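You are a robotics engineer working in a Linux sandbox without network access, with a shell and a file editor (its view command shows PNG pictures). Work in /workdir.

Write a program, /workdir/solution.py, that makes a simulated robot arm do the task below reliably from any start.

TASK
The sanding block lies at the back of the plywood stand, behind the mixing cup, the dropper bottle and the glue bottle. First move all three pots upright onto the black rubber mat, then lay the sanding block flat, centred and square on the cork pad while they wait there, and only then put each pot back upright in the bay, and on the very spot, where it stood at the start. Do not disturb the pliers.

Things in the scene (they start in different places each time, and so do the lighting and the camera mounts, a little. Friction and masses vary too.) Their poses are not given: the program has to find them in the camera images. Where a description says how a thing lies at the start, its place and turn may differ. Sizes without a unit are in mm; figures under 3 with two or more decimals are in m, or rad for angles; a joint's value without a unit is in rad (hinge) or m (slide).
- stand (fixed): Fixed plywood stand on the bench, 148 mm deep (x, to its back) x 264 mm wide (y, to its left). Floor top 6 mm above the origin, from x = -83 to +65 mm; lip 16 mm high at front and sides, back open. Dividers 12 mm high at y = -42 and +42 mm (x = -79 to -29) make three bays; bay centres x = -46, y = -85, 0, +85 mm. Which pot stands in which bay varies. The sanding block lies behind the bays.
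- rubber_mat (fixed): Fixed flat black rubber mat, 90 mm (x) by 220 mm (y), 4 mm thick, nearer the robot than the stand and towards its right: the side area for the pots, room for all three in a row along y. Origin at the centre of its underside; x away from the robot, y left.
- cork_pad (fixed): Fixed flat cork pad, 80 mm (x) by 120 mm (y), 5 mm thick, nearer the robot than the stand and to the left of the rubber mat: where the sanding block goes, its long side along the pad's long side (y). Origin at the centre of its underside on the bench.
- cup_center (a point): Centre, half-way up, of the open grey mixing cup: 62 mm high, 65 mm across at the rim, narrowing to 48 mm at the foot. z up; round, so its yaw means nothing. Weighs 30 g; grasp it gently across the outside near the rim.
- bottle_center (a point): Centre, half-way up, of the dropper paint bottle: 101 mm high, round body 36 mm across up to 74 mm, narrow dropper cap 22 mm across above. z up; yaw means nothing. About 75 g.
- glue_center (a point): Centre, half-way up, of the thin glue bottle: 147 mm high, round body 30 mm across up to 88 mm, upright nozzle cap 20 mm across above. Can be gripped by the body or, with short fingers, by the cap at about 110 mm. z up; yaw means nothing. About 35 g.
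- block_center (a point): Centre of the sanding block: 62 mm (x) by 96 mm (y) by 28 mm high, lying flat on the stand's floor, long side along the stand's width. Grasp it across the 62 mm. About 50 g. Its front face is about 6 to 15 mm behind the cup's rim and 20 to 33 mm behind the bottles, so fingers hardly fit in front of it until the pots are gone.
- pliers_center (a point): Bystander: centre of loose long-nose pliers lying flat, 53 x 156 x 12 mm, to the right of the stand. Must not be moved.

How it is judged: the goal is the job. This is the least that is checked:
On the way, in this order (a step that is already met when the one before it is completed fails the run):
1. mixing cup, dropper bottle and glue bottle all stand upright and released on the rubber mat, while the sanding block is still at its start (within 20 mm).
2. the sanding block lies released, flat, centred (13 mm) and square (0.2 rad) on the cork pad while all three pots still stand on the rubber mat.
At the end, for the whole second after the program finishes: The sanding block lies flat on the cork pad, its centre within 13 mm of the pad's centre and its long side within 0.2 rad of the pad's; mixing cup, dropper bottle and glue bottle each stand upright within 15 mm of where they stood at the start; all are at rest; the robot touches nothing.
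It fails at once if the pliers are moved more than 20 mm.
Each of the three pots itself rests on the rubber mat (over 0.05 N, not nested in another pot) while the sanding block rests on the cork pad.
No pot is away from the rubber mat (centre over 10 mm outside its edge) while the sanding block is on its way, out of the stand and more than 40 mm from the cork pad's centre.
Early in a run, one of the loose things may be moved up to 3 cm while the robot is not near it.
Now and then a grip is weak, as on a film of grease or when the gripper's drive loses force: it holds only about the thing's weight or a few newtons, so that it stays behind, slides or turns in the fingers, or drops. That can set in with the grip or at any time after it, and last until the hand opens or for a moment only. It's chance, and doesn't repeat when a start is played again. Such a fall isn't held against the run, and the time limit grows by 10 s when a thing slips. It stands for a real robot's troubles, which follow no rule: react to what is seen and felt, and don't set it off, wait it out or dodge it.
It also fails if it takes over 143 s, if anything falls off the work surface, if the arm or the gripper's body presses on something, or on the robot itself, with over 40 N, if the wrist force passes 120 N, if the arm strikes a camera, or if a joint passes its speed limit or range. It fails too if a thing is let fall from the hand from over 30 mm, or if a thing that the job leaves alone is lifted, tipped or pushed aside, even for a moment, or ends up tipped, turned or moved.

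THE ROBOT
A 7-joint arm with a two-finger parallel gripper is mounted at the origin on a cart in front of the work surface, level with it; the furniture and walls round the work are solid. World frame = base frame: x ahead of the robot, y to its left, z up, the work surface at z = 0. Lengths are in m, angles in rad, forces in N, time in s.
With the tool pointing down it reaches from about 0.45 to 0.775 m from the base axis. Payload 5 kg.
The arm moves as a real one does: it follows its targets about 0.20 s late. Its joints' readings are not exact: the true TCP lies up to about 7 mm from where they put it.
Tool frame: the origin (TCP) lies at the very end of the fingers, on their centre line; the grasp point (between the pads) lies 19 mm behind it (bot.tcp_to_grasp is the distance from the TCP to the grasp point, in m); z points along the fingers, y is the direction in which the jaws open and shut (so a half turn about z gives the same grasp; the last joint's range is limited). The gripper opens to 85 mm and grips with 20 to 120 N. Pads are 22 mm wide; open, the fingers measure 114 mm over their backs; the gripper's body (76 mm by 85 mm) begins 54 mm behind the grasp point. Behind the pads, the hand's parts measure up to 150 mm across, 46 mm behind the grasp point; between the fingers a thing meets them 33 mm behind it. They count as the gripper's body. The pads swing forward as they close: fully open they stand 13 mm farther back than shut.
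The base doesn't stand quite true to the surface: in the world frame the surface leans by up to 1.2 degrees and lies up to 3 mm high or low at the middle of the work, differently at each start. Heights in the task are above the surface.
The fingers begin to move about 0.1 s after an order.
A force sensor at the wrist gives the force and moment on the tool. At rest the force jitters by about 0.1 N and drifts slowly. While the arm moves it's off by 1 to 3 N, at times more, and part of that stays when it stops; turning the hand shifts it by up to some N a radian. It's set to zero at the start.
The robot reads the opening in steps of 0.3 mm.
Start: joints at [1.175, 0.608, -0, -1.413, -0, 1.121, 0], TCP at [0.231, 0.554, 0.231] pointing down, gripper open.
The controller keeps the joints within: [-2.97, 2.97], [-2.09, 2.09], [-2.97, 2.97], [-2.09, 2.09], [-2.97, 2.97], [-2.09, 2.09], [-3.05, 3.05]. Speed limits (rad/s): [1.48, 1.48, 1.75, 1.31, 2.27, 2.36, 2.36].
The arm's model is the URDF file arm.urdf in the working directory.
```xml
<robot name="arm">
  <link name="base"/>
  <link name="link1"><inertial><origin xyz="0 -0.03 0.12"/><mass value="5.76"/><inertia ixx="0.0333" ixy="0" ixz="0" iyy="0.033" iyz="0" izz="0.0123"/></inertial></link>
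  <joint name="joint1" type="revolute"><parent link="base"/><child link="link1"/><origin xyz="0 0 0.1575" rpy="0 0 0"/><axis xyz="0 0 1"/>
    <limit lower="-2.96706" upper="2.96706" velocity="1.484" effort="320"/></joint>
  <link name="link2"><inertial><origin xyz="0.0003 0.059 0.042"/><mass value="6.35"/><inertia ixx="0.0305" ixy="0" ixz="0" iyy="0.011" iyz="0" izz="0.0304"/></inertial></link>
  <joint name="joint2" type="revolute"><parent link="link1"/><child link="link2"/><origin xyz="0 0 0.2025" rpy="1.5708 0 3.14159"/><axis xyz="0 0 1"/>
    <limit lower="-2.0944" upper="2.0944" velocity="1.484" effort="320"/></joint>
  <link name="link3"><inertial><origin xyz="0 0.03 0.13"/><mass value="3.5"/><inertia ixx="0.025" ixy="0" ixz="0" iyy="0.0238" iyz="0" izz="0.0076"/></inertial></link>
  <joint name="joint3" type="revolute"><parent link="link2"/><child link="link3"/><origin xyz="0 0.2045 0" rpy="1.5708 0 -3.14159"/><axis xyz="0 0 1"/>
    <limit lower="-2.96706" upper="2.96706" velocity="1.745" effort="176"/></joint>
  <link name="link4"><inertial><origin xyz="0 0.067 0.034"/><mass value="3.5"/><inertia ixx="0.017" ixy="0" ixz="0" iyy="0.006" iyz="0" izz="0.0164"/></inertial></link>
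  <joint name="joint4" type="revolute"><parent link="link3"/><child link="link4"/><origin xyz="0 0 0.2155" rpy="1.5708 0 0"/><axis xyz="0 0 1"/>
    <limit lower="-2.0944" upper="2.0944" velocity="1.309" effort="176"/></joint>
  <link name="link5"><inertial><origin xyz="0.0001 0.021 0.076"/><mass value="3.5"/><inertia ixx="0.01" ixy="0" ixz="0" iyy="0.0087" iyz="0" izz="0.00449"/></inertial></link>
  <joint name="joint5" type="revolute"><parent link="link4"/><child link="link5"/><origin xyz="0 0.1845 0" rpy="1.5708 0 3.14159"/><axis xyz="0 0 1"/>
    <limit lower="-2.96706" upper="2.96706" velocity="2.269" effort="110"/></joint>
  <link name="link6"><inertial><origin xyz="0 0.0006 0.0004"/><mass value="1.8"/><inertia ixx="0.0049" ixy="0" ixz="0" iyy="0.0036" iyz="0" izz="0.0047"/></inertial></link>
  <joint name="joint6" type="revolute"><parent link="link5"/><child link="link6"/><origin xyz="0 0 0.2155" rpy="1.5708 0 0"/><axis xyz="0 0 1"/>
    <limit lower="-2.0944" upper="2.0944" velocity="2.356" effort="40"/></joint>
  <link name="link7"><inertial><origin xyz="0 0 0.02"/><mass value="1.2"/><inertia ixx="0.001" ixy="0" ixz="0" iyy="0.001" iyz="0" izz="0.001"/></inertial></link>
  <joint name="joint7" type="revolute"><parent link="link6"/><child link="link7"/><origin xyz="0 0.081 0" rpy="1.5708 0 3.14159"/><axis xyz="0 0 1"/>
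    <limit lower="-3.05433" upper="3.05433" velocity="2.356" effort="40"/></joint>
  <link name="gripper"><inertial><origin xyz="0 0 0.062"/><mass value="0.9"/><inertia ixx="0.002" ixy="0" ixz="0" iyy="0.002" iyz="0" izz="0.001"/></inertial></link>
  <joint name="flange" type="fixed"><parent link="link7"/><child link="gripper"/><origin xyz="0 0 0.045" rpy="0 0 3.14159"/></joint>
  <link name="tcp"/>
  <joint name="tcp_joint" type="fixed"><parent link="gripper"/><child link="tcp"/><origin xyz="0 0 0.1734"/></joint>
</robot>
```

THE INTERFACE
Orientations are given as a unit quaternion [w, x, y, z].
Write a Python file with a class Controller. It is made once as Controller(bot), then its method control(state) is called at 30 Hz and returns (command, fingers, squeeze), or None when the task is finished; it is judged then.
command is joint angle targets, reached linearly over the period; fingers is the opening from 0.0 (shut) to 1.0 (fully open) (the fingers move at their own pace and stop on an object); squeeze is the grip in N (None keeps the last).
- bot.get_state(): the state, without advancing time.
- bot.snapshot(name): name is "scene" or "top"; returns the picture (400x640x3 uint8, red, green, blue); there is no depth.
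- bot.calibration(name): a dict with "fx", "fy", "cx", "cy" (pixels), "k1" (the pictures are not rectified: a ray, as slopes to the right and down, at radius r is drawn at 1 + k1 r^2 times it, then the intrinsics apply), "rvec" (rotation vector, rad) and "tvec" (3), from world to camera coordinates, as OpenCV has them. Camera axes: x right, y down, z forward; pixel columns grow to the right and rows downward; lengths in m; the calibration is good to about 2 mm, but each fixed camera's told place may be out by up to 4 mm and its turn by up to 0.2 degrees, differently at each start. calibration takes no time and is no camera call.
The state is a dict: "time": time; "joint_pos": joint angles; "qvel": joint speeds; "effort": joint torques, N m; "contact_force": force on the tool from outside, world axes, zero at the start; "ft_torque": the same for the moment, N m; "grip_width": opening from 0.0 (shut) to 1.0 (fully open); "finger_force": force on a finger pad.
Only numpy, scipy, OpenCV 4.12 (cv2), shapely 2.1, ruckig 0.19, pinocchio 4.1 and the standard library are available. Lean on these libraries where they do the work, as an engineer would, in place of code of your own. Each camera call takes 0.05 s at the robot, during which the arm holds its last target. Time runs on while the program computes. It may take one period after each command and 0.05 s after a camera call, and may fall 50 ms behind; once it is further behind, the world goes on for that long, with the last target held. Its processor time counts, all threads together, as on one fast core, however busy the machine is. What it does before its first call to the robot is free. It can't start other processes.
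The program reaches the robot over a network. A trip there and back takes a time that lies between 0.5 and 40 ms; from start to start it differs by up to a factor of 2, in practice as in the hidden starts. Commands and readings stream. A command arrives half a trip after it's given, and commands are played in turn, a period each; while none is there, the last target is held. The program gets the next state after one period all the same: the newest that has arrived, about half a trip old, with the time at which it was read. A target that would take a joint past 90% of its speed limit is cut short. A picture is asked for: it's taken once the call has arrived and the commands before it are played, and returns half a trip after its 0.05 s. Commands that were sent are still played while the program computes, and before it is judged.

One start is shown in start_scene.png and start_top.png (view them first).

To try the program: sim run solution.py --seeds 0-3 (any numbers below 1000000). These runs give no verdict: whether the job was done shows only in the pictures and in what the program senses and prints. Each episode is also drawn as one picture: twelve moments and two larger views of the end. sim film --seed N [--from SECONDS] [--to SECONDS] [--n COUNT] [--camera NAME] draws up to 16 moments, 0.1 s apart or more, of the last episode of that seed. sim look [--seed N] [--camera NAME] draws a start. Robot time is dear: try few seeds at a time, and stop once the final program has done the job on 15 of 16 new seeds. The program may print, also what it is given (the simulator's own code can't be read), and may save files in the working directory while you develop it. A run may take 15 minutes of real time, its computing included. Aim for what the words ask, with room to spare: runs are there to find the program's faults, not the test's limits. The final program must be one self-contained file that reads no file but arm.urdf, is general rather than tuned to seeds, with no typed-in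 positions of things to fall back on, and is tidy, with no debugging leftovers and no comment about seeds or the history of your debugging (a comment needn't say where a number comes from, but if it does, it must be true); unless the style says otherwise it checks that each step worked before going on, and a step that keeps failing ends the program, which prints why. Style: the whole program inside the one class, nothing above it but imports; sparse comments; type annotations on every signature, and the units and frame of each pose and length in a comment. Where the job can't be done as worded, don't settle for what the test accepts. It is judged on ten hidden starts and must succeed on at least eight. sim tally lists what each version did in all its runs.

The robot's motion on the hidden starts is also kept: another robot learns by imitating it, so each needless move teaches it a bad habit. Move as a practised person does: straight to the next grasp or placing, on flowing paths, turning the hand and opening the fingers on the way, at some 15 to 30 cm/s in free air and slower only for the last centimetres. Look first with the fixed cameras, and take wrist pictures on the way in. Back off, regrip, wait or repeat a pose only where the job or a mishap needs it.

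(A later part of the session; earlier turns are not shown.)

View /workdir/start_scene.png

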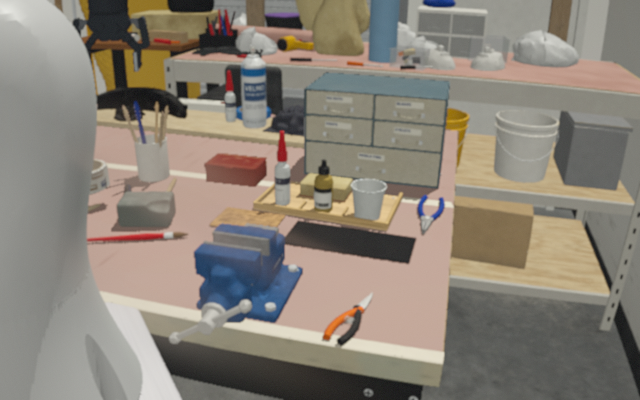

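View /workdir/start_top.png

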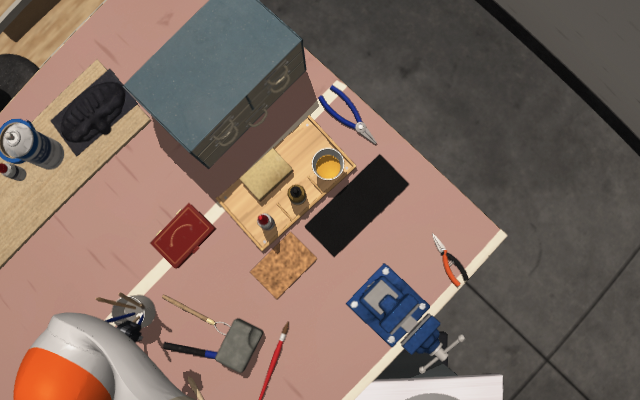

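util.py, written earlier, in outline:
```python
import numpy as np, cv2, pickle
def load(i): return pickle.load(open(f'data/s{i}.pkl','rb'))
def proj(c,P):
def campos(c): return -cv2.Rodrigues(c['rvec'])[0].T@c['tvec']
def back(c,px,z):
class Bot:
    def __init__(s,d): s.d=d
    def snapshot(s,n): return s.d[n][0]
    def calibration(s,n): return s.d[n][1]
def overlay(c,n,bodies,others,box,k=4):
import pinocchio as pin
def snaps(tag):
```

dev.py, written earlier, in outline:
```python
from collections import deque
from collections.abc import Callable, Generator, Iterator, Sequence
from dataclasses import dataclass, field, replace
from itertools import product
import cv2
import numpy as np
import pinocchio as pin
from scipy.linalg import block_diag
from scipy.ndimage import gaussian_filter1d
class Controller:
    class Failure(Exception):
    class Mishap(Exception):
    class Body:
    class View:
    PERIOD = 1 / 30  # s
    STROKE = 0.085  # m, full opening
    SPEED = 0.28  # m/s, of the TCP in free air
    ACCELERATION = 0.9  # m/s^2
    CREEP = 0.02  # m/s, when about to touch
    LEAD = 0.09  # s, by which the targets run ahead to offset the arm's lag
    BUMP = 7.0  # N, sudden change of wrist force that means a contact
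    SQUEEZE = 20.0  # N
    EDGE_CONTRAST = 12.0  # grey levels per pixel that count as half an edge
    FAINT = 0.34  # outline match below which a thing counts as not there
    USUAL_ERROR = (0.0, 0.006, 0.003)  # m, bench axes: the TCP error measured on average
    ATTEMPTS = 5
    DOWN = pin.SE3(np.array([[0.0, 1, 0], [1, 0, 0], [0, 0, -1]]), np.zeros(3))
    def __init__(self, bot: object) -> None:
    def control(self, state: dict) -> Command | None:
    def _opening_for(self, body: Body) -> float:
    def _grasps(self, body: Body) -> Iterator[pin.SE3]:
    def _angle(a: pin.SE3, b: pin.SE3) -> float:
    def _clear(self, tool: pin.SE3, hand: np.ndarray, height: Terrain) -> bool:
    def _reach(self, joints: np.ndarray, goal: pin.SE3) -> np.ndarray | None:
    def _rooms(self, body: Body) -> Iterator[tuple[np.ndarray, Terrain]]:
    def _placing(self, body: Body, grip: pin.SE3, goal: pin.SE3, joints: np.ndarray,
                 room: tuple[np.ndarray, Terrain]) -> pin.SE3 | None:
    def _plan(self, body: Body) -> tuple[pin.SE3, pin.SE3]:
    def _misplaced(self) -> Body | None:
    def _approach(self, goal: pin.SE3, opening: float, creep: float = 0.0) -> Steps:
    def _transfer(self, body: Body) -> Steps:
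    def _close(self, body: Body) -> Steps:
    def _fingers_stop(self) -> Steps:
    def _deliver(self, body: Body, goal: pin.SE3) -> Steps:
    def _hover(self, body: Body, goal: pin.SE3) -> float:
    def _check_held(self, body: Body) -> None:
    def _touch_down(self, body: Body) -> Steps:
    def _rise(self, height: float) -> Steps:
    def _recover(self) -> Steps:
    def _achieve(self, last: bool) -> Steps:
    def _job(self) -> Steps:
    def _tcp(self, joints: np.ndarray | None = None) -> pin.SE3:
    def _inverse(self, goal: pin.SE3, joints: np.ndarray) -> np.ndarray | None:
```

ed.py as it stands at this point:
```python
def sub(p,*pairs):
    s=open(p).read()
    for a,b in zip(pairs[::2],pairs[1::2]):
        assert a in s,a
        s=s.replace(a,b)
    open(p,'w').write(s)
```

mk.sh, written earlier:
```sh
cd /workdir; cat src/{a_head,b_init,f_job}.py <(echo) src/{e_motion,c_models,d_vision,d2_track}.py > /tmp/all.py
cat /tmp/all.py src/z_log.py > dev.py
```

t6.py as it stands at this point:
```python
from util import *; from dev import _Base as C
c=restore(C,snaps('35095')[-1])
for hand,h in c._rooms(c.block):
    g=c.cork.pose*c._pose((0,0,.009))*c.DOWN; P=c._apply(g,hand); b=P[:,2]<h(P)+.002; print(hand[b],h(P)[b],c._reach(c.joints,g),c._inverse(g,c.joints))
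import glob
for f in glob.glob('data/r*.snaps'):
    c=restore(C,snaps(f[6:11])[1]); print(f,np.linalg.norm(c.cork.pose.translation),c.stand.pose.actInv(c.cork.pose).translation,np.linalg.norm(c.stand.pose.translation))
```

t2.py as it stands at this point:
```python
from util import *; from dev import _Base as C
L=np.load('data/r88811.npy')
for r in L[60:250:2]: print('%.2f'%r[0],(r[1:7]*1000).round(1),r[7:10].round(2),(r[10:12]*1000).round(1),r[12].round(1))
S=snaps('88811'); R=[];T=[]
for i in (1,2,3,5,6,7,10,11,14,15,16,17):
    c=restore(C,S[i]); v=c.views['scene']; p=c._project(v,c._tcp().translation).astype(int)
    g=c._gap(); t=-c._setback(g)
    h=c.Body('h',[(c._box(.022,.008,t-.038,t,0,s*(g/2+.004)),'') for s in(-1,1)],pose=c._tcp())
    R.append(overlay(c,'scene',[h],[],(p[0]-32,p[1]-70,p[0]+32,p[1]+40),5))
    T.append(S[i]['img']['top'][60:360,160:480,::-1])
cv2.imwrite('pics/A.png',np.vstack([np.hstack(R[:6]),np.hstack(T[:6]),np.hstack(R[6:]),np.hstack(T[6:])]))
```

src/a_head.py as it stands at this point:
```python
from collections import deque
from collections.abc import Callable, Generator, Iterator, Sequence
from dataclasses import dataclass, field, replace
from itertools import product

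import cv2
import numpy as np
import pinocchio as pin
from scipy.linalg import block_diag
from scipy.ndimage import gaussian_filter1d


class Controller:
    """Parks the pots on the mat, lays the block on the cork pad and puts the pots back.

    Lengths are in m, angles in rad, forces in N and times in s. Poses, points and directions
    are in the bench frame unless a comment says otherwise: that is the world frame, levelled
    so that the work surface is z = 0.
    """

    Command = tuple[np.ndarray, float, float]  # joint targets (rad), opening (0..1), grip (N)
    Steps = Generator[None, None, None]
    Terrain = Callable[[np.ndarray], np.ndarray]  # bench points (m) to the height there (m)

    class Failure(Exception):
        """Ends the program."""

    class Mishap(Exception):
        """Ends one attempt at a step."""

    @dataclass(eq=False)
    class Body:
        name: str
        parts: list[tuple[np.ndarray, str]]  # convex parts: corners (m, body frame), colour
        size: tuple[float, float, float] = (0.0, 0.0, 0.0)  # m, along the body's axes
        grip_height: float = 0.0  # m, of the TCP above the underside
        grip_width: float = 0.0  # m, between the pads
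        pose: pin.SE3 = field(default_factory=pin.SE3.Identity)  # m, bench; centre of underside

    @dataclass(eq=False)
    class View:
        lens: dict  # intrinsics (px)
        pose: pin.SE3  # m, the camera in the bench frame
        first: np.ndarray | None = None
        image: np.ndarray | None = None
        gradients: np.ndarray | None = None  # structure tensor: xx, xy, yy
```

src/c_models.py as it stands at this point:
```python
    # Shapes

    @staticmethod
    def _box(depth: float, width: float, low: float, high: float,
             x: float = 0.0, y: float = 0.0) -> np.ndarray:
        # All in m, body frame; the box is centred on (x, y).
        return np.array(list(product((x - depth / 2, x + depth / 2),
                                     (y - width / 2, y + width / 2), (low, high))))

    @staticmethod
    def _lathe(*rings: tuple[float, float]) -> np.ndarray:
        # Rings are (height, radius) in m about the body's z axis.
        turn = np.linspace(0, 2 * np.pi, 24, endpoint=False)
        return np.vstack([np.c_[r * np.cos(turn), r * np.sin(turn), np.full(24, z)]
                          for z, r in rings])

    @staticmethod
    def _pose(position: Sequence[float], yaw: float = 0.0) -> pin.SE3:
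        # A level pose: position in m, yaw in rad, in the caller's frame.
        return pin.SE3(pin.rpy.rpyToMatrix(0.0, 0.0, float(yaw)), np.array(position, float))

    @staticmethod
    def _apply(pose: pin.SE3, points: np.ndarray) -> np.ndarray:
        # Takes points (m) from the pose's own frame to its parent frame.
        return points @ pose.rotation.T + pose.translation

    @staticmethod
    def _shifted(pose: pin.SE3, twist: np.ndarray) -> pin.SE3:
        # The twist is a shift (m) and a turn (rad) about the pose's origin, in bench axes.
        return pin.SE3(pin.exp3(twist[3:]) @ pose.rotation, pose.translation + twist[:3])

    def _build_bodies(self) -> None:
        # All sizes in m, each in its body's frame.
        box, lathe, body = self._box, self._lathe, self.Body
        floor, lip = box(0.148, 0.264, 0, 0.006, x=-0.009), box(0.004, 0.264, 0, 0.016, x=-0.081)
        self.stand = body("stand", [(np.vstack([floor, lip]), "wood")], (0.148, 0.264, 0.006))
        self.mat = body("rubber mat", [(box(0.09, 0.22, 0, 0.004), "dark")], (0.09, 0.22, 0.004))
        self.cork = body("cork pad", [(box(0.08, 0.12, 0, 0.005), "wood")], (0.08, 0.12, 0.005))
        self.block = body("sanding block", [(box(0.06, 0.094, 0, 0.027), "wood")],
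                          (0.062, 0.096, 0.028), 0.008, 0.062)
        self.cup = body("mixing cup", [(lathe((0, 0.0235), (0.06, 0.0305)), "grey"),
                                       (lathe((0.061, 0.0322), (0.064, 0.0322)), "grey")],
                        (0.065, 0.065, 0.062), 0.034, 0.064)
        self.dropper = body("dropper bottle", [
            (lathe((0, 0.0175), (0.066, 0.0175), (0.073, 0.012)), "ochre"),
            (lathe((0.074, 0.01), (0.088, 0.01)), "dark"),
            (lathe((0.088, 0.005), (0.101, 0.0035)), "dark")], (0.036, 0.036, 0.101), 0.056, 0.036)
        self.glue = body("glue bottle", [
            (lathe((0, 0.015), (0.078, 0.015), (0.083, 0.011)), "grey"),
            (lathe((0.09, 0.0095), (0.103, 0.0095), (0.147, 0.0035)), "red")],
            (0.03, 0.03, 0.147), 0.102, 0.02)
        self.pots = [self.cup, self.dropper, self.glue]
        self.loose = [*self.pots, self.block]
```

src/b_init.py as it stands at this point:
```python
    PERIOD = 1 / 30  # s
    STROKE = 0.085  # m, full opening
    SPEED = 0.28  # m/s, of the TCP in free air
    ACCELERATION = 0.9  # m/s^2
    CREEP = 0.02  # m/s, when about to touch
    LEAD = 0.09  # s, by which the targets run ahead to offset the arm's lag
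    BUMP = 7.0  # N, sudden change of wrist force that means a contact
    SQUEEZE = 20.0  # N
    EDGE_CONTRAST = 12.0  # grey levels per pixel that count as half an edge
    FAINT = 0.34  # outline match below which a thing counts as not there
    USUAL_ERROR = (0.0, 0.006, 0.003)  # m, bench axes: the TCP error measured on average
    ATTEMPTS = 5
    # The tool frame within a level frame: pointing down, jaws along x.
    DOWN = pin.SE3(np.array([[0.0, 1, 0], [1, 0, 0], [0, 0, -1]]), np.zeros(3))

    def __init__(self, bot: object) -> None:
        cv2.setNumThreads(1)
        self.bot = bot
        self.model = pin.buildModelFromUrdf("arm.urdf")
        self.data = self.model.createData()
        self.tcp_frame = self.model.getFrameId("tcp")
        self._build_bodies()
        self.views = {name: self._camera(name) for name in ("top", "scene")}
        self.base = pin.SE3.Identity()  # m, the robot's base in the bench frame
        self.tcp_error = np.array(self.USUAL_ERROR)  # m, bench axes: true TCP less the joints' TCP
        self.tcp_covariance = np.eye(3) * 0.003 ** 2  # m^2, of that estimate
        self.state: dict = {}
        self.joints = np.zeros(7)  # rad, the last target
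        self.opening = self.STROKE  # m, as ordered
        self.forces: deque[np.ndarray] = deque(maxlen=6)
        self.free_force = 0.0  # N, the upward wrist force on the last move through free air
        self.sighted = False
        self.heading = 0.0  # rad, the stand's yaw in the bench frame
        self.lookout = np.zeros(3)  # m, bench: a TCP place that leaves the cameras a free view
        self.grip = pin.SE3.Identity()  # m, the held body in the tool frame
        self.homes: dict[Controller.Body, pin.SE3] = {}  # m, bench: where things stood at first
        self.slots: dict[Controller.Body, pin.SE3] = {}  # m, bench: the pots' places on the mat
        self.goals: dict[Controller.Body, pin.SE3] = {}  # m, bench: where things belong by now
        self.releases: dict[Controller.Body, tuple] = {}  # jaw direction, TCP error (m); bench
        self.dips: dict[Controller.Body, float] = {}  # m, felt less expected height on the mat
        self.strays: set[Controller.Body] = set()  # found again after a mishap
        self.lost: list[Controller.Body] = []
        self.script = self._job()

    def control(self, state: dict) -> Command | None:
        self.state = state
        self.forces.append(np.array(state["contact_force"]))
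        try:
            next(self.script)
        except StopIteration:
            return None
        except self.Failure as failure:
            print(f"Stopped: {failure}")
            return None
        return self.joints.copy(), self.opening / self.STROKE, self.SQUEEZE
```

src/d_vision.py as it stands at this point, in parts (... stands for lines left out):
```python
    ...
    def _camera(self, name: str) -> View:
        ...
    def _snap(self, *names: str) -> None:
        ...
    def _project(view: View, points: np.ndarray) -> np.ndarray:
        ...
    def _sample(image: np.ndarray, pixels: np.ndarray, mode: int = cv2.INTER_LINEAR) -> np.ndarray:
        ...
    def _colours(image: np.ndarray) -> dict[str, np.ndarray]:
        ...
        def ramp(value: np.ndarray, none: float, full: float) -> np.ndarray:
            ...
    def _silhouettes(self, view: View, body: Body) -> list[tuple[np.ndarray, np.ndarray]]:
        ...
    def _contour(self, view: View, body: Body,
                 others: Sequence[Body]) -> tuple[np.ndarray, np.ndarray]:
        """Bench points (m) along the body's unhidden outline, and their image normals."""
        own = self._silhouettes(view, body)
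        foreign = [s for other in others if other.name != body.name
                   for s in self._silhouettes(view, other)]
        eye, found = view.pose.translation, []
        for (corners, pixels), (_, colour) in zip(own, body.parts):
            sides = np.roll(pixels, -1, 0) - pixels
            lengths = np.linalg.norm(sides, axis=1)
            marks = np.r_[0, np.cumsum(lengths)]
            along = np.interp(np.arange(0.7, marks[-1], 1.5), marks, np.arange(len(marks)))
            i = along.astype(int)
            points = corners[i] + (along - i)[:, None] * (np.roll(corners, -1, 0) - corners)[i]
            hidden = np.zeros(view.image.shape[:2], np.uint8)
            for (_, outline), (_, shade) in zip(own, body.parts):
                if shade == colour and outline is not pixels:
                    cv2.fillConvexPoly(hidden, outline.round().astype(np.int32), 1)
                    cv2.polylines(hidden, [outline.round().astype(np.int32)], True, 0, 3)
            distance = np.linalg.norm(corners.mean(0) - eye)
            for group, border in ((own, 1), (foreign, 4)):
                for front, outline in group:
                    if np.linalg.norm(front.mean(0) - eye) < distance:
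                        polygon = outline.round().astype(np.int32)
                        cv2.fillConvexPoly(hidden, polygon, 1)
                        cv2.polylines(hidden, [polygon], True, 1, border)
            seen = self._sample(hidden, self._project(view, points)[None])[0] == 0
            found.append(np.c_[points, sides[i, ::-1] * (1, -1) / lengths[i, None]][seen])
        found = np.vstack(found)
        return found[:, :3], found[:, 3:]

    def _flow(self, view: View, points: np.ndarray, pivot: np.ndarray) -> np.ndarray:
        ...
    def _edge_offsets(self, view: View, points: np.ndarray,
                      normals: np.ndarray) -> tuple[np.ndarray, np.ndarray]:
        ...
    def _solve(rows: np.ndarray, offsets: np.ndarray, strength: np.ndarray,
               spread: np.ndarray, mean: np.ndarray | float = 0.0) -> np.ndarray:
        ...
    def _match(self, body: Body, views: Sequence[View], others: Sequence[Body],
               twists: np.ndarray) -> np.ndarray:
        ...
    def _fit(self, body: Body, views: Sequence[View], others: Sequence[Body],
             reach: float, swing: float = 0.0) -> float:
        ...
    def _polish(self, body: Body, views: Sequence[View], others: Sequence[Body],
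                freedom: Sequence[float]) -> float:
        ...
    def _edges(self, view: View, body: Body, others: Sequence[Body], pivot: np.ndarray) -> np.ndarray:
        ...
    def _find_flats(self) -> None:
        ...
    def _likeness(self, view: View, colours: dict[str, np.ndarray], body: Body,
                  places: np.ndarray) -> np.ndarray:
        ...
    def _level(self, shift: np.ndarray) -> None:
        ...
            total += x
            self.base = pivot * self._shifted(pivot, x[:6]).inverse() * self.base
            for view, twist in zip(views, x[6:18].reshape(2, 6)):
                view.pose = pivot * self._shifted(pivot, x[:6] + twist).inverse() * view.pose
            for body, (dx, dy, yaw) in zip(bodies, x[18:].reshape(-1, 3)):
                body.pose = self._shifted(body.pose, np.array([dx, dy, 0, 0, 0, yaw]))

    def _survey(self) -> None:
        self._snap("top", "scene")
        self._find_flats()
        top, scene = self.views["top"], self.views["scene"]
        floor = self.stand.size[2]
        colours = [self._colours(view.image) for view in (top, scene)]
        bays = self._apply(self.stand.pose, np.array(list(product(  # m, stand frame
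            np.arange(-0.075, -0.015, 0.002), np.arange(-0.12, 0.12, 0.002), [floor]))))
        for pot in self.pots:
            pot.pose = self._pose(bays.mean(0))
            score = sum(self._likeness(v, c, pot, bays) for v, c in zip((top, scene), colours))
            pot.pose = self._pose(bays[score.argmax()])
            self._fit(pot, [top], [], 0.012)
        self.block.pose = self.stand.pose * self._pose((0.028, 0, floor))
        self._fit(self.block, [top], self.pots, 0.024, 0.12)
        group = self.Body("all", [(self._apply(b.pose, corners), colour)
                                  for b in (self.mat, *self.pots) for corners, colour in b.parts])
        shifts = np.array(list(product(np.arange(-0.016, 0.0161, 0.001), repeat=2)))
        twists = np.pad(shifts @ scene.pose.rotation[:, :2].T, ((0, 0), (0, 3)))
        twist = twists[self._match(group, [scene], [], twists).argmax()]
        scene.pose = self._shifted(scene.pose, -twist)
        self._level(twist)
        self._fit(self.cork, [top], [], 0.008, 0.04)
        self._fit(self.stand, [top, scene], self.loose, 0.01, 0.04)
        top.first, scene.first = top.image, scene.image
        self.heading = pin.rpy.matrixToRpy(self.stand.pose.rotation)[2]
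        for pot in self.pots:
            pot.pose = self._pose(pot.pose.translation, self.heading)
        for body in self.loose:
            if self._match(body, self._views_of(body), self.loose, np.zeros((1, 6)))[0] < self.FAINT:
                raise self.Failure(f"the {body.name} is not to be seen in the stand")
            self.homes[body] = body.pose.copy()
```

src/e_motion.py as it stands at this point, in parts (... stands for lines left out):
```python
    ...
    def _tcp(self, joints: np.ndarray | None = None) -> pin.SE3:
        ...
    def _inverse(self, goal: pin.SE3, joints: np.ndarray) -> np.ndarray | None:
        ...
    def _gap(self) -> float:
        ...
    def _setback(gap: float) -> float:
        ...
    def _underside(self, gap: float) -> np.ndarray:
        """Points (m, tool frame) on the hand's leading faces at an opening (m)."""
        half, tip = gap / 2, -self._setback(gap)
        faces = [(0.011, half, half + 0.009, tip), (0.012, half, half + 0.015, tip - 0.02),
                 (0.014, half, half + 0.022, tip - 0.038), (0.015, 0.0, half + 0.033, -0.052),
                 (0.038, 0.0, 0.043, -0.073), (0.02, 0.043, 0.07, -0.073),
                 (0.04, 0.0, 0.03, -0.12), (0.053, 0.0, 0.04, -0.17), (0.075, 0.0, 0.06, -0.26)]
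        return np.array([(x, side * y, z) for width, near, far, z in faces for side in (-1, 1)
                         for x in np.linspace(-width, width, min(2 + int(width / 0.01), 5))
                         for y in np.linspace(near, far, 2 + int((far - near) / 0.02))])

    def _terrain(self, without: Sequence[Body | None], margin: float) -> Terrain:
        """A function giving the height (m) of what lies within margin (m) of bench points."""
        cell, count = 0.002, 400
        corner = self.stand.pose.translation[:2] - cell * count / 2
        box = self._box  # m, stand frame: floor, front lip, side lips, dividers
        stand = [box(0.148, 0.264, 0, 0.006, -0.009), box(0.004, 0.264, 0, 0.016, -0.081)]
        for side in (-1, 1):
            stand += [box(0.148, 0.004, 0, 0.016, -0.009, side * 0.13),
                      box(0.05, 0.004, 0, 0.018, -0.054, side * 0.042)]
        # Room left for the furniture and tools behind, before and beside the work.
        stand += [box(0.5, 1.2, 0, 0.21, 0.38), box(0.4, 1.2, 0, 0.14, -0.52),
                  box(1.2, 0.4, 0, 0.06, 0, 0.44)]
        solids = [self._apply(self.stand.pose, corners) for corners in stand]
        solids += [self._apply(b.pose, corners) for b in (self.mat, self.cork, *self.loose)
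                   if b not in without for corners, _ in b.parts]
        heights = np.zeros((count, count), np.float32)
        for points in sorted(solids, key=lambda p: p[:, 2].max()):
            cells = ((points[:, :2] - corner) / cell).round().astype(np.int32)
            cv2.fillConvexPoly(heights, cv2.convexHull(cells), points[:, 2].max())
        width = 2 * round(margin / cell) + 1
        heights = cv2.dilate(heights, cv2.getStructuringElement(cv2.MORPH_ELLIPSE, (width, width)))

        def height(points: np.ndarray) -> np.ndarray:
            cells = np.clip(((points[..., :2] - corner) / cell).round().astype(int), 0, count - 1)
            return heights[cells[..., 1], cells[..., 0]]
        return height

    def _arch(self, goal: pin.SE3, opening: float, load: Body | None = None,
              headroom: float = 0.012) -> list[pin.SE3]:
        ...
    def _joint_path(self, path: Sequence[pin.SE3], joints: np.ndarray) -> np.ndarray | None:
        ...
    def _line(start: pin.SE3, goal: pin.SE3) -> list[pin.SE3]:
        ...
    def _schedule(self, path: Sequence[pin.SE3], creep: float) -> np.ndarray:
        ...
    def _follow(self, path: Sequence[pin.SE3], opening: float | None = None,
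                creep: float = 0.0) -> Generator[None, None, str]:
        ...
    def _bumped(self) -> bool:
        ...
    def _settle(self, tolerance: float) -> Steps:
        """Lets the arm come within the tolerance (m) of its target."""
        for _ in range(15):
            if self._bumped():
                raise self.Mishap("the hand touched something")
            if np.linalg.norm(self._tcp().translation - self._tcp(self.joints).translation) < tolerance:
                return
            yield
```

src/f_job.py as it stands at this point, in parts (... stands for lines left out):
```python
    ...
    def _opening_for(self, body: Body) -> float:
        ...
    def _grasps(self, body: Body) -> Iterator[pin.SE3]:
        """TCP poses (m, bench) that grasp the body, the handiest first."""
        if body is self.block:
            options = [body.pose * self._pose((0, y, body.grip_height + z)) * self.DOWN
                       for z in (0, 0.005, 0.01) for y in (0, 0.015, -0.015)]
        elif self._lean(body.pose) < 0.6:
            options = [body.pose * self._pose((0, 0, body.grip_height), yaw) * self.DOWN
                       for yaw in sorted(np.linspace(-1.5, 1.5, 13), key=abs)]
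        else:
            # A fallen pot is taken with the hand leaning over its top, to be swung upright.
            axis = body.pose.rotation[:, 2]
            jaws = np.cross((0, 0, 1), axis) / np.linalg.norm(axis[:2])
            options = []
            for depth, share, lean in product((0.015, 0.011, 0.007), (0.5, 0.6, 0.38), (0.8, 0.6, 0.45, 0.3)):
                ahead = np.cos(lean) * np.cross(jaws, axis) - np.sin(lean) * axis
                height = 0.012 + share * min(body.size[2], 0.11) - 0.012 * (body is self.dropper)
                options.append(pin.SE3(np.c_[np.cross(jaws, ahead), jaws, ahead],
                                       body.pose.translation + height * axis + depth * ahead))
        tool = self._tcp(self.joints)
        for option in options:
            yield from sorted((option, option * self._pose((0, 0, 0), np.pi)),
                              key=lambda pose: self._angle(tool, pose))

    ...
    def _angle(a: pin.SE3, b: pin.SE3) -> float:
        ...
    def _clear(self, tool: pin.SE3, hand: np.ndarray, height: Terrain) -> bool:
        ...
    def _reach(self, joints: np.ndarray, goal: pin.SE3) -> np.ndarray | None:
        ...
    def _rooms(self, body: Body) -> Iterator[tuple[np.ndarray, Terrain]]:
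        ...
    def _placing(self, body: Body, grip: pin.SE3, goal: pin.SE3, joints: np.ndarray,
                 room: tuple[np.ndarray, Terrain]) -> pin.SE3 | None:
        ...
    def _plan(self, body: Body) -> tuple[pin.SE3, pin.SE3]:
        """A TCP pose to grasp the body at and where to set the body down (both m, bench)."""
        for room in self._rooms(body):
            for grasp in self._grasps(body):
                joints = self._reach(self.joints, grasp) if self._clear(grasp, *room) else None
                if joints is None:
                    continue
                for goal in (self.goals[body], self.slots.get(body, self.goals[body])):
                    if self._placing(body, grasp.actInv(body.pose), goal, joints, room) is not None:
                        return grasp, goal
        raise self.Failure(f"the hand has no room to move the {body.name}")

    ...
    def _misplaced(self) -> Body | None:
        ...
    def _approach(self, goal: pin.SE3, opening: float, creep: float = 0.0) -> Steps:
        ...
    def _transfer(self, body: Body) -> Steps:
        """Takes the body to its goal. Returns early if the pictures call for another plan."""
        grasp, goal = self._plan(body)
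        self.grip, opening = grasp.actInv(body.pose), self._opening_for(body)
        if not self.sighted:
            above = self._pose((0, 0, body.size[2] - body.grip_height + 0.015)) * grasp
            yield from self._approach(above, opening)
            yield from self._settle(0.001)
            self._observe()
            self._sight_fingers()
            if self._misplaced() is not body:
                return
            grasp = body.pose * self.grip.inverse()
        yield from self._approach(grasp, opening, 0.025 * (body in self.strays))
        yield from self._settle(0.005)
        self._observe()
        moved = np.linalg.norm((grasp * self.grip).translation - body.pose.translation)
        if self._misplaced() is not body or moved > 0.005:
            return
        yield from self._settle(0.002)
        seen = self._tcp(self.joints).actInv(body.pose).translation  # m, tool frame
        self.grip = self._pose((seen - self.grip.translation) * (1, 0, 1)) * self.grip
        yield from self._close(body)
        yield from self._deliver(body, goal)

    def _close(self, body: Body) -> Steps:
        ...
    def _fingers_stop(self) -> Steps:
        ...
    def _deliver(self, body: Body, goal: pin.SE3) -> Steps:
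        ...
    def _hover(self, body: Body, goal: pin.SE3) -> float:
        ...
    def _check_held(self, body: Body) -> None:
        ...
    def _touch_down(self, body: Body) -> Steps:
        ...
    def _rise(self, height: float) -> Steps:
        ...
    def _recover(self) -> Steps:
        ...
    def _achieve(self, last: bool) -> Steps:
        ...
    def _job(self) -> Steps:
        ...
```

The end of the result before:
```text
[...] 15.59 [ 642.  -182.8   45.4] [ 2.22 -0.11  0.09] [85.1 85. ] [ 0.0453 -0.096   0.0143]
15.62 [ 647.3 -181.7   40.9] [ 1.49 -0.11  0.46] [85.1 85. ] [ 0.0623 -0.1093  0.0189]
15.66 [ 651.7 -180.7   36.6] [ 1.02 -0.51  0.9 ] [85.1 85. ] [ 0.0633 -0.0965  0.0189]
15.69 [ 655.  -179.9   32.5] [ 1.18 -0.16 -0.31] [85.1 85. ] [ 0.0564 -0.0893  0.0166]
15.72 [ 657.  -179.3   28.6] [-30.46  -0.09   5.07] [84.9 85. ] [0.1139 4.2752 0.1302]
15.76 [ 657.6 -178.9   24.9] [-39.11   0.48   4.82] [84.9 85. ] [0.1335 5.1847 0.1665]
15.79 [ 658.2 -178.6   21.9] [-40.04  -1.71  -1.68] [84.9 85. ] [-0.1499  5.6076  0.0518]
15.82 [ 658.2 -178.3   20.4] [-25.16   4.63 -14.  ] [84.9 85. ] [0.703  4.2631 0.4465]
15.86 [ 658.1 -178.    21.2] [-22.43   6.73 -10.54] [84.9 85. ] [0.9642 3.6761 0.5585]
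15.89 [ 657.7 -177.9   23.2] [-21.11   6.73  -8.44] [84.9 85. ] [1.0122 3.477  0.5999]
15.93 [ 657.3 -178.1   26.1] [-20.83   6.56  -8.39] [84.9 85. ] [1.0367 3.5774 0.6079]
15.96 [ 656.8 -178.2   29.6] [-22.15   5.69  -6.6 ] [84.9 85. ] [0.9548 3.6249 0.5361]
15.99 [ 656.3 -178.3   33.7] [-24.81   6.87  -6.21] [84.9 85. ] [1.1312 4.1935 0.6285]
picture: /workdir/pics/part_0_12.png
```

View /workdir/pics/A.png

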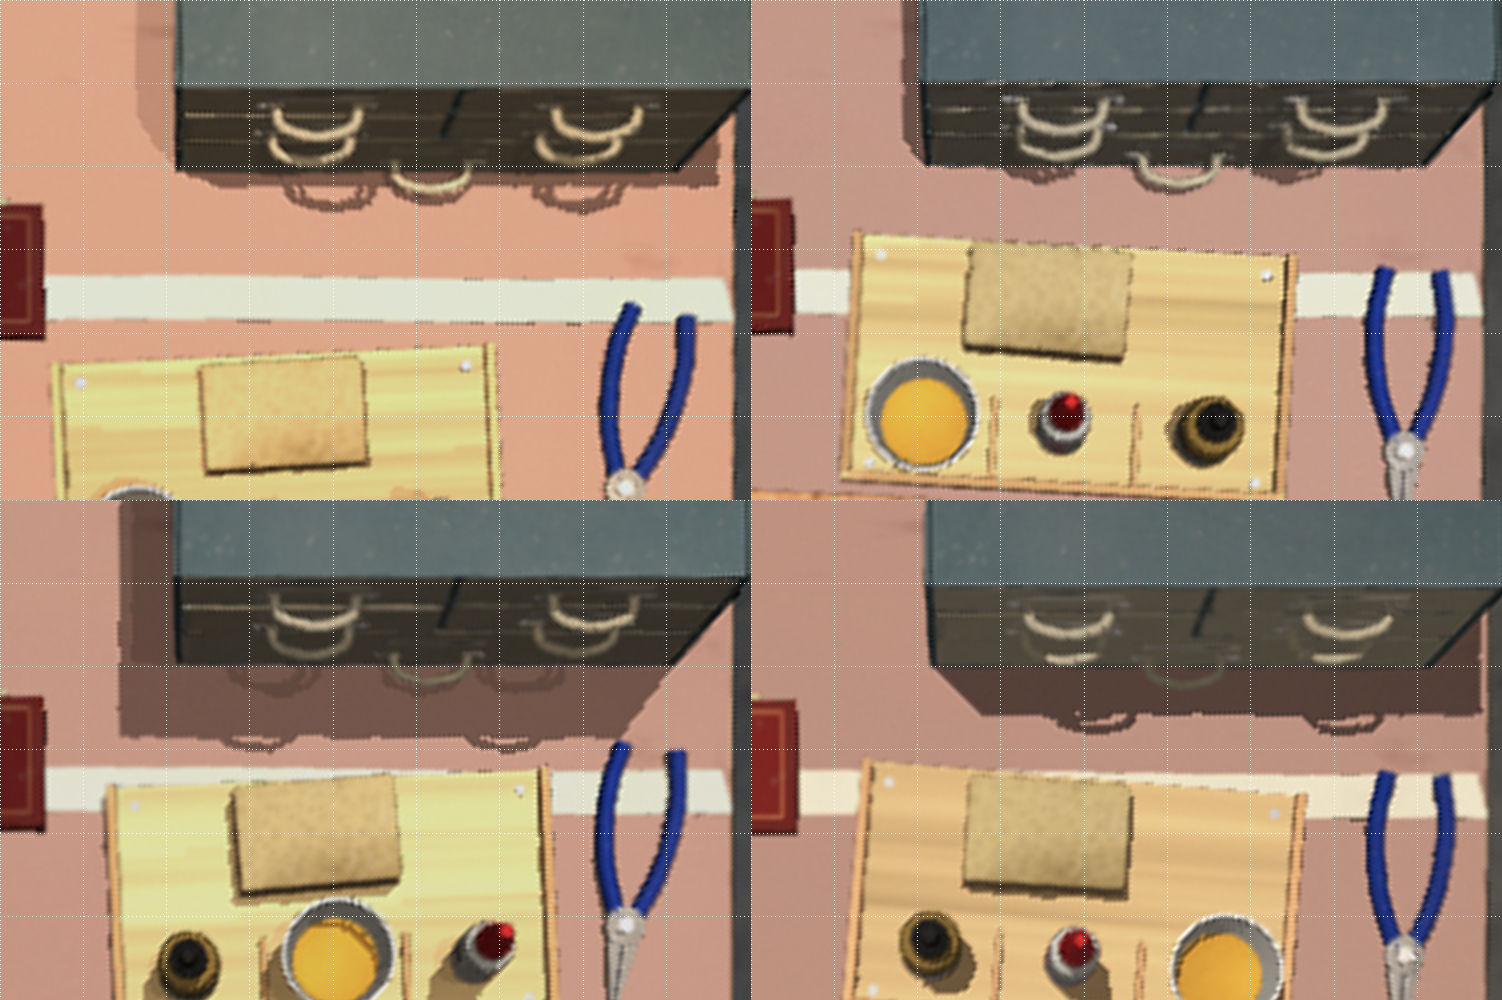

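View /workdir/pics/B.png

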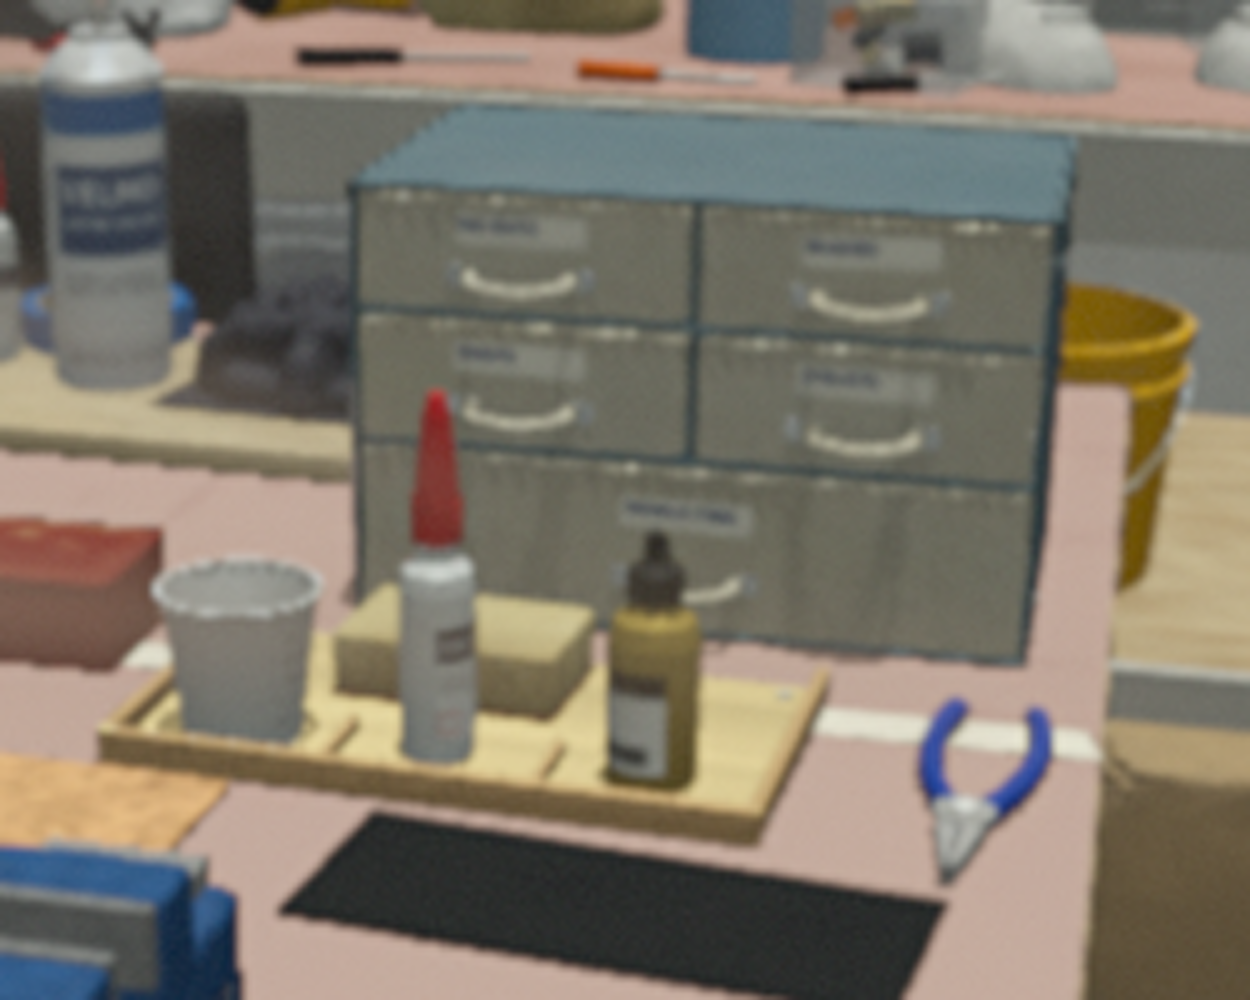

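```bash
cd /workdir; cat > t11.py <<'E'
from util import *; from dev import _Base as C; import glob
from dataclasses import replace
V={'cur':(.06,.094,0,.027),'full':(.062,.096,0,.028),'s':(.059,.092,0,.027),'f1':(.06,.094,.026,.027),'f2':(.059,.092,.026,.027),'f3':(.058,.091,.026,.027),'f4':(.057,.09,.026,.027)}
res={k:[] for k in V}; I=[]
for f in sorted(glob.glob('data/r*.snaps')):
    S=snaps(f[6:11])
    if len(S)<12: continue
    cs=[restore(C,s) for s in S[1:8]]
    for k,b in V.items():
        P=[];M=[]
        for c in cs:
            v=[c.views['top']]; sc=[c._arm(),*c._screens()]
            if len(c._contour(v[0],c.block,sc)[0])<60: continue
            for d in (0,.001):
                q=replace(c.block,parts=[(c._box(*b),'')],pose=c._pose((d,0,0))*c.block.pose); M.append(c._fit(q,v,sc,.008,.08)); P.append(c.stand.pose.actInv(q.pose).translation[:2]*1000)
        res[k].append(np.r_[np.ptp(P,axis=0),np.mean(M),np.mean(P,0)[0]])
        if k=='f2':
            a=np.arange(-.06,.06,.0003); X=c._apply(q.pose,np.stack(np.broadcast_arrays(-a[:,None],-a[None],.027),-1)); I.append(c._sample(v[0].image,c._project(v[0],X),cv2.INTER_CUBIC))
for k in V: print(k,np.mean(res[k],0).round(2),np.max(res[k],0).round(1))
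I=[np.mean(I,0)]+I[:7]
for o in I: cv2.rectangle(o,(200-153,200-98),(353,298),(0,255,0))
cv2.imwrite('pics/A.png',np.vstack([np.hstack(I[:4]),np.hstack(I[4:])])[...,::-1])
E
OMP_NUM_THREADS=1 python3 t11.py 2>&1 | grep -v WARN
```

View /workdir/pics/A.png

```text
cur [ 3.28  2.57  0.58 26.03] [10.6  3.9  0.6 33.8]
full [ 3.09  2.74  0.58 24.94] [ 8.7  4.6  0.7 31.4]
s [ 1.93  2.52  0.56 25.55] [ 4.1  5.6  0.6 33.8]
f1 [ 1.07  2.03  0.56 24.01] [ 3.8  3.7  0.6 32. ]
f2 [ 1.05  2.57  0.55 23.75] [ 3.9  5.4  0.6 31.6]
f3 [ 1.38  2.21  0.53 23.62] [ 6.   6.5  0.6 31.7]
f4 [ 1.81  3.18  0.5  23.35] [ 6.8  7.6  0.6 31. ]
```

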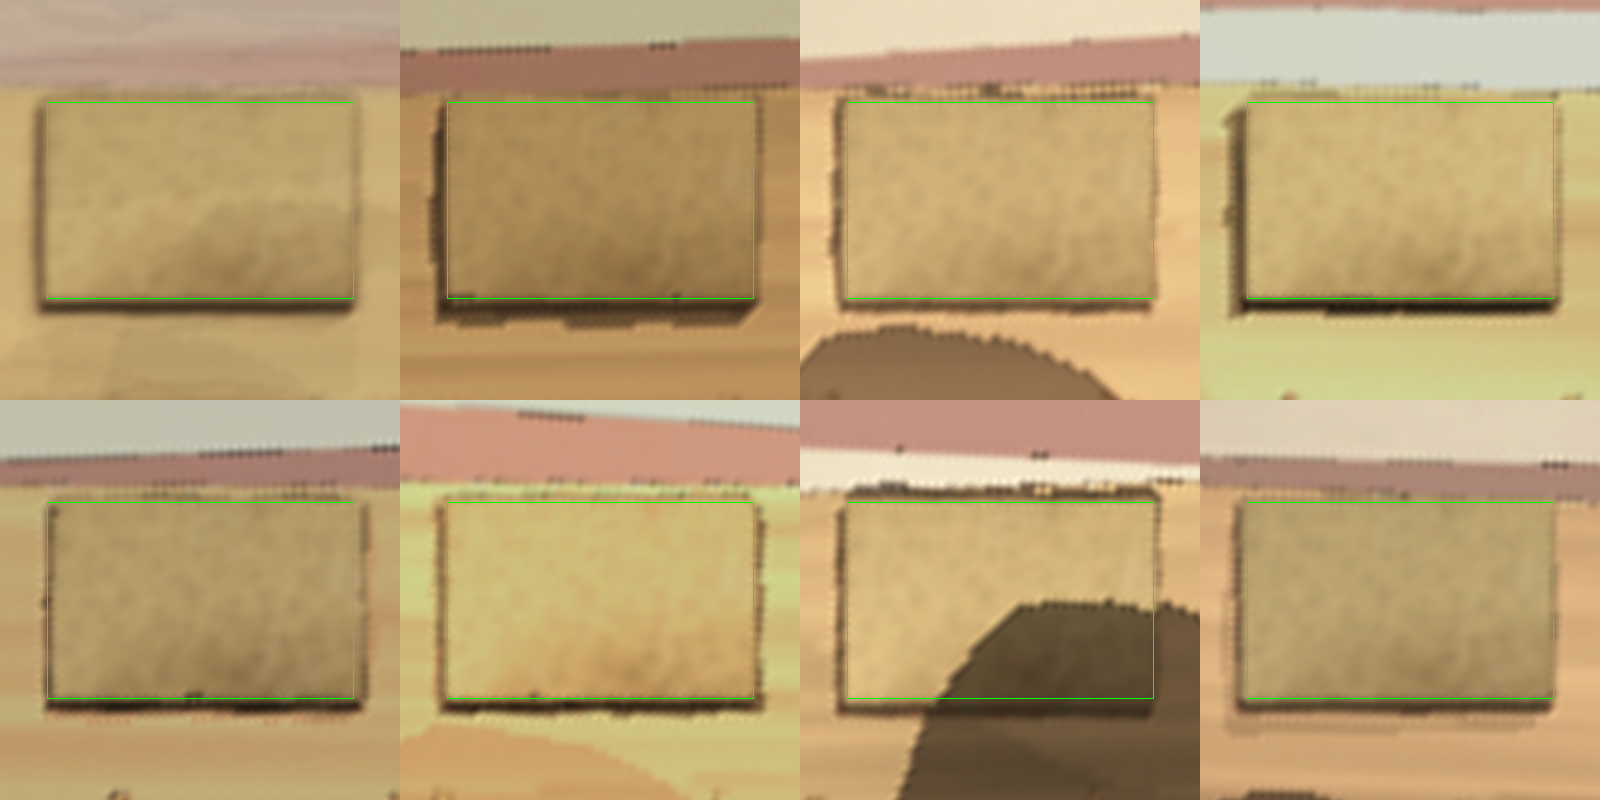

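```bash
cd /workdir; python3 - <<'E'
from ed import sub
sub('src/a_head.py','        pose: pin.SE3 = field','        face: np.ndarray | None = None  # corners (m, body frame) of what to match from above\n        pose: pin.SE3 = field')
sub('src/c_models.py','''[(box(0.06, 0.094, 0, 0.027), "wood")]''','''[(box(0.062, 0.096, 0, 0.028), "wood")]''','0.008, 0.062)','0.008, 0.062, box(0.06, 0.093, 0.026, 0.027))')
sub('src/b_init.py','        self.lookout =','        self.cabinet = np.zeros((0, 3))  # m, bench: corners of the room it takes up\n        self.lookout =',
 '        self.free_force =','        self.trail: deque[np.ndarray] = deque(maxlen=16)  # rad, the latest measured joints\n        self.free_force =',
 '        try:\n','        self.trail.append(np.array(state["joint_pos"]))\n        try:\n')
sub('src/d_vision.py','''        own = self._silhouettes(view, body)
''','''        if body.face is not None and view is self.views["top"]:
            body = replace(body, parts=[(body.face, "")])
        own = self._silhouettes(view, body)
''','''    def _survey(''','''    def _find_cabinet(self) -> None:
        """Finds the front of the drawer cabinet behind the stand by its blue-green top."""
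        top, height, handles = self.views["top"], 0.192, 0.021  # m; the handles stand proud
        xs, ys = np.arange(0.07, 0.28, 0.001), np.arange(-0.12, 0.03, 0.005)  # m, stand frame
        grid = self._apply(self.stand.pose, np.stack(np.broadcast_arrays(xs[:, None], ys, height), -1))
        r, g, b = cv2.split(self._sample(top.image, self._project(top, grid)))
        teal = (g > 1.02 * r) & (b > 0.97 * r) & (g > 45)
        fronts = xs[np.cumsum(0.5 - teal, axis=0).argmax(0)]
        slope, front = theilslopes(fronts, ys, method="joint")[:2]
        pose = self.stand.pose * self._pose((front - handles, 0, 0), -np.arctan(slope))
        self.cabinet = self._apply(pose, self._box(0.4, 0.8, 0, height + 0.01, x=0.2))

    def _survey(''','''        top.first, scene.first''','''        self._find_cabinet()
        top.first, scene.first''')
sub('src/a_head.py','import gaussian_filter1d\n','import gaussian_filter1d\nfrom scipy.stats import theilslopes\n')
sub('src/e_motion.py','''for the furniture and tools behind, before and beside the work.
        stand += [box(0.5, 1.2, 0, 0.21, 0.38), box(0.4, 1.2, 0, 0.14, -0.52),
                  box(1.2, 0.4, 0, 0.06, 0, 0.44)]
        solids = [self._apply(self.stand.pose, corners) for corners in stand]''','''for the tools before the work and to its left.
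        stand += [box(0.4, 1.2, 0, 0.14, -0.5), box(1.2, 0.4, 0, 0.06, 0, 0.44)]
        solids = [self.cabinet] + [self._apply(self.stand.pose, corners) for corners in stand]''',
'(0.015, 0.0, half + 0.033, -0.052),','(0.015, 0.0, half + 0.028, -0.052),\n                 (0.015, half + 0.02, half + 0.033, -0.065),','(0.02, 0.043, 0.07, -0.073)','(0.02, 0.043, 0.066, -0.073)')
sub('src/f_job.py','''            options = [body.pose * self._pose((0, y, body.grip_height + z)) * self.DOWN
                       for z in (0, 0.005, 0.01) for y in (0, 0.015, -0.015)]
''','''            options = [body.pose * self._pose((0, y, body.grip_height)) * self.DOWN
                       for y in (0, 0.015, -0.015, 0.03, -0.03)]
            # Close before the cabinet, the hand leans away from it; see _squared.
            level = body.pose * self._pose((0, 0, 0), np.pi * (self._angle(body.pose, self.stand.pose) > np.pi / 2))
            for lean in (0.0, 0.08, 0.14, 0.2):
                shift = np.array([-0.003, 0, 0.008 - 0.038 * lean])  # m, block frame
                options.append(level * pin.SE3(pin.rpy.rpyToMatrix(0.0, -lean, 0.0), shift) * self.DOWN)
''','''    @staticmethod
    def _angle(''','''    def _squared(self, body: Body, grasp: pin.SE3) -> pin.SE3:
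        """The TCP pose (m, bench) to close the fingers at. A hand that leans over the block
        straightens up about its knuckles, which draws the block forward."""
        if body is not self.block or abs(grasp.rotation[2, 1]) < 0.01:
            return grasp
        x, y, _ = self._apply(grasp, np.array([0, 0, -0.065]))
        yaw = np.arctan2(grasp.rotation[1, 1], grasp.rotation[0, 1])
        return self._pose((x, y, body.pose.translation[2] + body.grip_height - 0.002), yaw) * self.DOWN

    def _grip_on(self, body: Body, tool: pin.SE3) -> pin.SE3:
        """The body in the tool frame (m), once the jaws at a TCP pose (m, bench) have centred it."""
        grip = self._squared(body, tool).actInv(body.pose)
        return pin.SE3(grip.rotation, grip.translation * (1, 0, 1))

    @staticmethod
    def _angle(''','self._placing(body, grasp.actInv(body.pose), goal','self._placing(body, self._grip_on(body, grasp), goal',
'''        self.grip, opening = grasp.actInv(body.pose), self._opening_for(body)
''','''        aim, opening = grasp.actInv(body.pose), self._opening_for(body)  # m; aim in the tool frame
''','grasp = body.pose * self.grip.inverse()','grasp = body.pose * aim.inverse()','(grasp * self.grip).translation','(grasp * aim).translation',
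'''        yield from self._settle(0.002)
        seen = self._tcp(self.joints).actInv(body.pose).translation  # m, tool frame
        self.grip = self._pose((seen - self.grip.translation) * (1, 0, 1)) * self.grip
''','''        if (squared := self._squared(body, grasp)) is not grasp:
            yield from self._follow(self._line(self._tcp(self.joints), squared))
        yield from self._settle(0.002)
        self.grip = self._grip_on(body, self._tcp(self.joints))
''','''            raise self.Mishap("the hand touched something")
''','''            for joints in list(self.trail)[::-1]:
                self.joints = joints
                yield
            raise self.Mishap("the hand touched something")
''')
E
bash mk.sh; cat > t12.py <<'E'
from util import *; from dev import _Base as C; import glob
B=C._pose((0,0,0),np.pi/4)
for f in sorted(glob.glob('data/r*.snaps')):
    S=snaps(f[6:11]); s=S[0]
    c=C(Bot({k:(s['img'][k],s['cam'][k][0]) for k in s['cam']})); c._survey(); c.state=s['state']; c.joints=s['state']['joint_pos']
    K=c._apply(B.inverse(),c.cabinet)[[0,2]]; 
    for p,y in zip(c.pots,(-.07,0,.07)): p.pose=c.mat.pose*c._pose((0,y,.004))
    c.goals[c.block]=c.cork.pose*c._pose((0,0,.005)); g,_=c._plan(c.block)
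    print(f[6:11],np.interp([-.3,-.18],K[:,1],K[:,0]),B.actInv(c.block.pose).translation,c.block.pose.actInv(g).translation,g.rotation[2,1].round(2),c.stand.pose.actInv(c.block.pose).translation)
E
OMP_NUM_THREADS=1 python3 t12.py
```

```text
Traceback (most recent call last):
  File "/workdir/t12.py", line 5, in <module>
    c=C(Bot({k:(s['img'][k],s['cam'][k][0]) for k in s['cam']})); c._survey(); c.state=s['state']; c.joints=s['state']['joint_pos']
                                                                                                            ~~~~~~~~~~^^^^^^^^^^^^^
KeyError: 'joint_pos'
```

```bash
cd /workdir; sed -i "s/c.state=s\['state'\]; c.joints=s\['state'\]\['joint_pos'\]/c.state=snaps('76691')[6]['state']; c.joints=c.state['joint_pos']/" t12.py; OMP_NUM_THREADS=1 python3 t12.py
```

```text
08198 [0.7282 0.7286] [ 0.6384 -0.1854  0.006 ] [0.    0.    0.008] 0.0 [ 0.0275 -0.002   0.006 ]
14938 [0.726  0.7259] [ 0.6066 -0.2189  0.006 ] [-0.     0.     0.008] -0.0 [ 0.0278 -0.0068  0.006 ]
17828 [0.7272 0.7283] [ 0.6077 -0.2044  0.006 ] [ 0.    -0.     0.008] 0.0 [ 0.0235 -0.0098  0.006 ]
21142 [0.7252 0.7251] [ 0.6229 -0.18    0.006 ] [-0.     0.     0.008] -0.0 [0.0266 0.0075 0.006 ]
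28443 [0.7249 0.7248] [ 0.6112 -0.1865  0.006 ] [-0.     0.     0.008] -0.0 [0.0258 0.0142 0.006 ]
35095 [0.725  0.7256] [ 0.5991 -0.1699  0.006 ] [0.    0.    0.008] 0.0 [ 0.0264 -0.0051  0.006 ]
39243 [0.7266 0.7264] [ 0.6265 -0.1902  0.006 ] [0.    0.    0.008] 0.0 [0.0279 0.0044 0.006 ]
48598 [0.728 0.728] [ 0.6371 -0.2144  0.006 ] [-0.     0.     0.008] -0.0 [ 0.023  -0.0167  0.006 ]
50754 [0.7269 0.7277] [ 0.6132 -0.2084  0.006 ] [-0.     0.     0.008] -0.0 [ 0.0278 -0.0201  0.006 ]
53657 [0.7225 0.7231] [ 0.6075 -0.2158  0.006 ] [-0.     0.     0.008] -0.0 [ 0.0266 -0.0126  0.006 ]
53875 [0.7239 0.7244] [ 0.5871 -0.2292  0.006 ] [0.    0.    0.008] 0.0 [ 0.026  -0.0013  0.006 ]
54374 [0.72   0.7197] [ 0.5885 -0.1737  0.006 ] [-0.     0.     0.008] -0.0 [0.0259 0.0125 0.006 ]
59581 [0.7284 0.7289] [ 0.6417 -0.1943  0.006 ] [ 0.    -0.     0.008] 0.0 [ 0.0253 -0.0046  0.006 ]
64303 [0.7206 0.7203] [ 0.6079 -0.1793  0.006 ] [0.    0.    0.008] 0.0 [0.0259 0.0099 0.006 ]
69278 [0.7276 0.7279] [ 0.608  -0.1608  0.006 ] [0.    0.    0.008] 0.0 [0.0283 0.0168 0.006 ]
73636 [0.7259 0.7265] [ 0.6304 -0.2048  0.006 ] [-0.     0.     0.008] -0.0 [ 0.0285 -0.0195  0.006 ]
76691 [0.7276 0.7277] [ 0.6657 -0.1776  0.006 ] [-0.003  -0.      0.0004] 0.2 [0.0261 0.0119 0.006 ]
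85305 [0.7309 0.731 ] [ 0.6462 -0.189   0.006 ] [0.    0.    0.008] 0.0 [0.0297 0.0056 0.006 ]
88811 [0.7276 0.7278] [ 0.6471 -0.1765  0.006 ] [-0.003 -0.     0.008] 0.0 [0.027  0.0198 0.006 ]
90682 [0.7252 0.725 ] [ 0.6128 -0.2144  0.006 ] [-0.     0.     0.008] -0.0 [ 0.0257 -0.0092  0.006 ]
```

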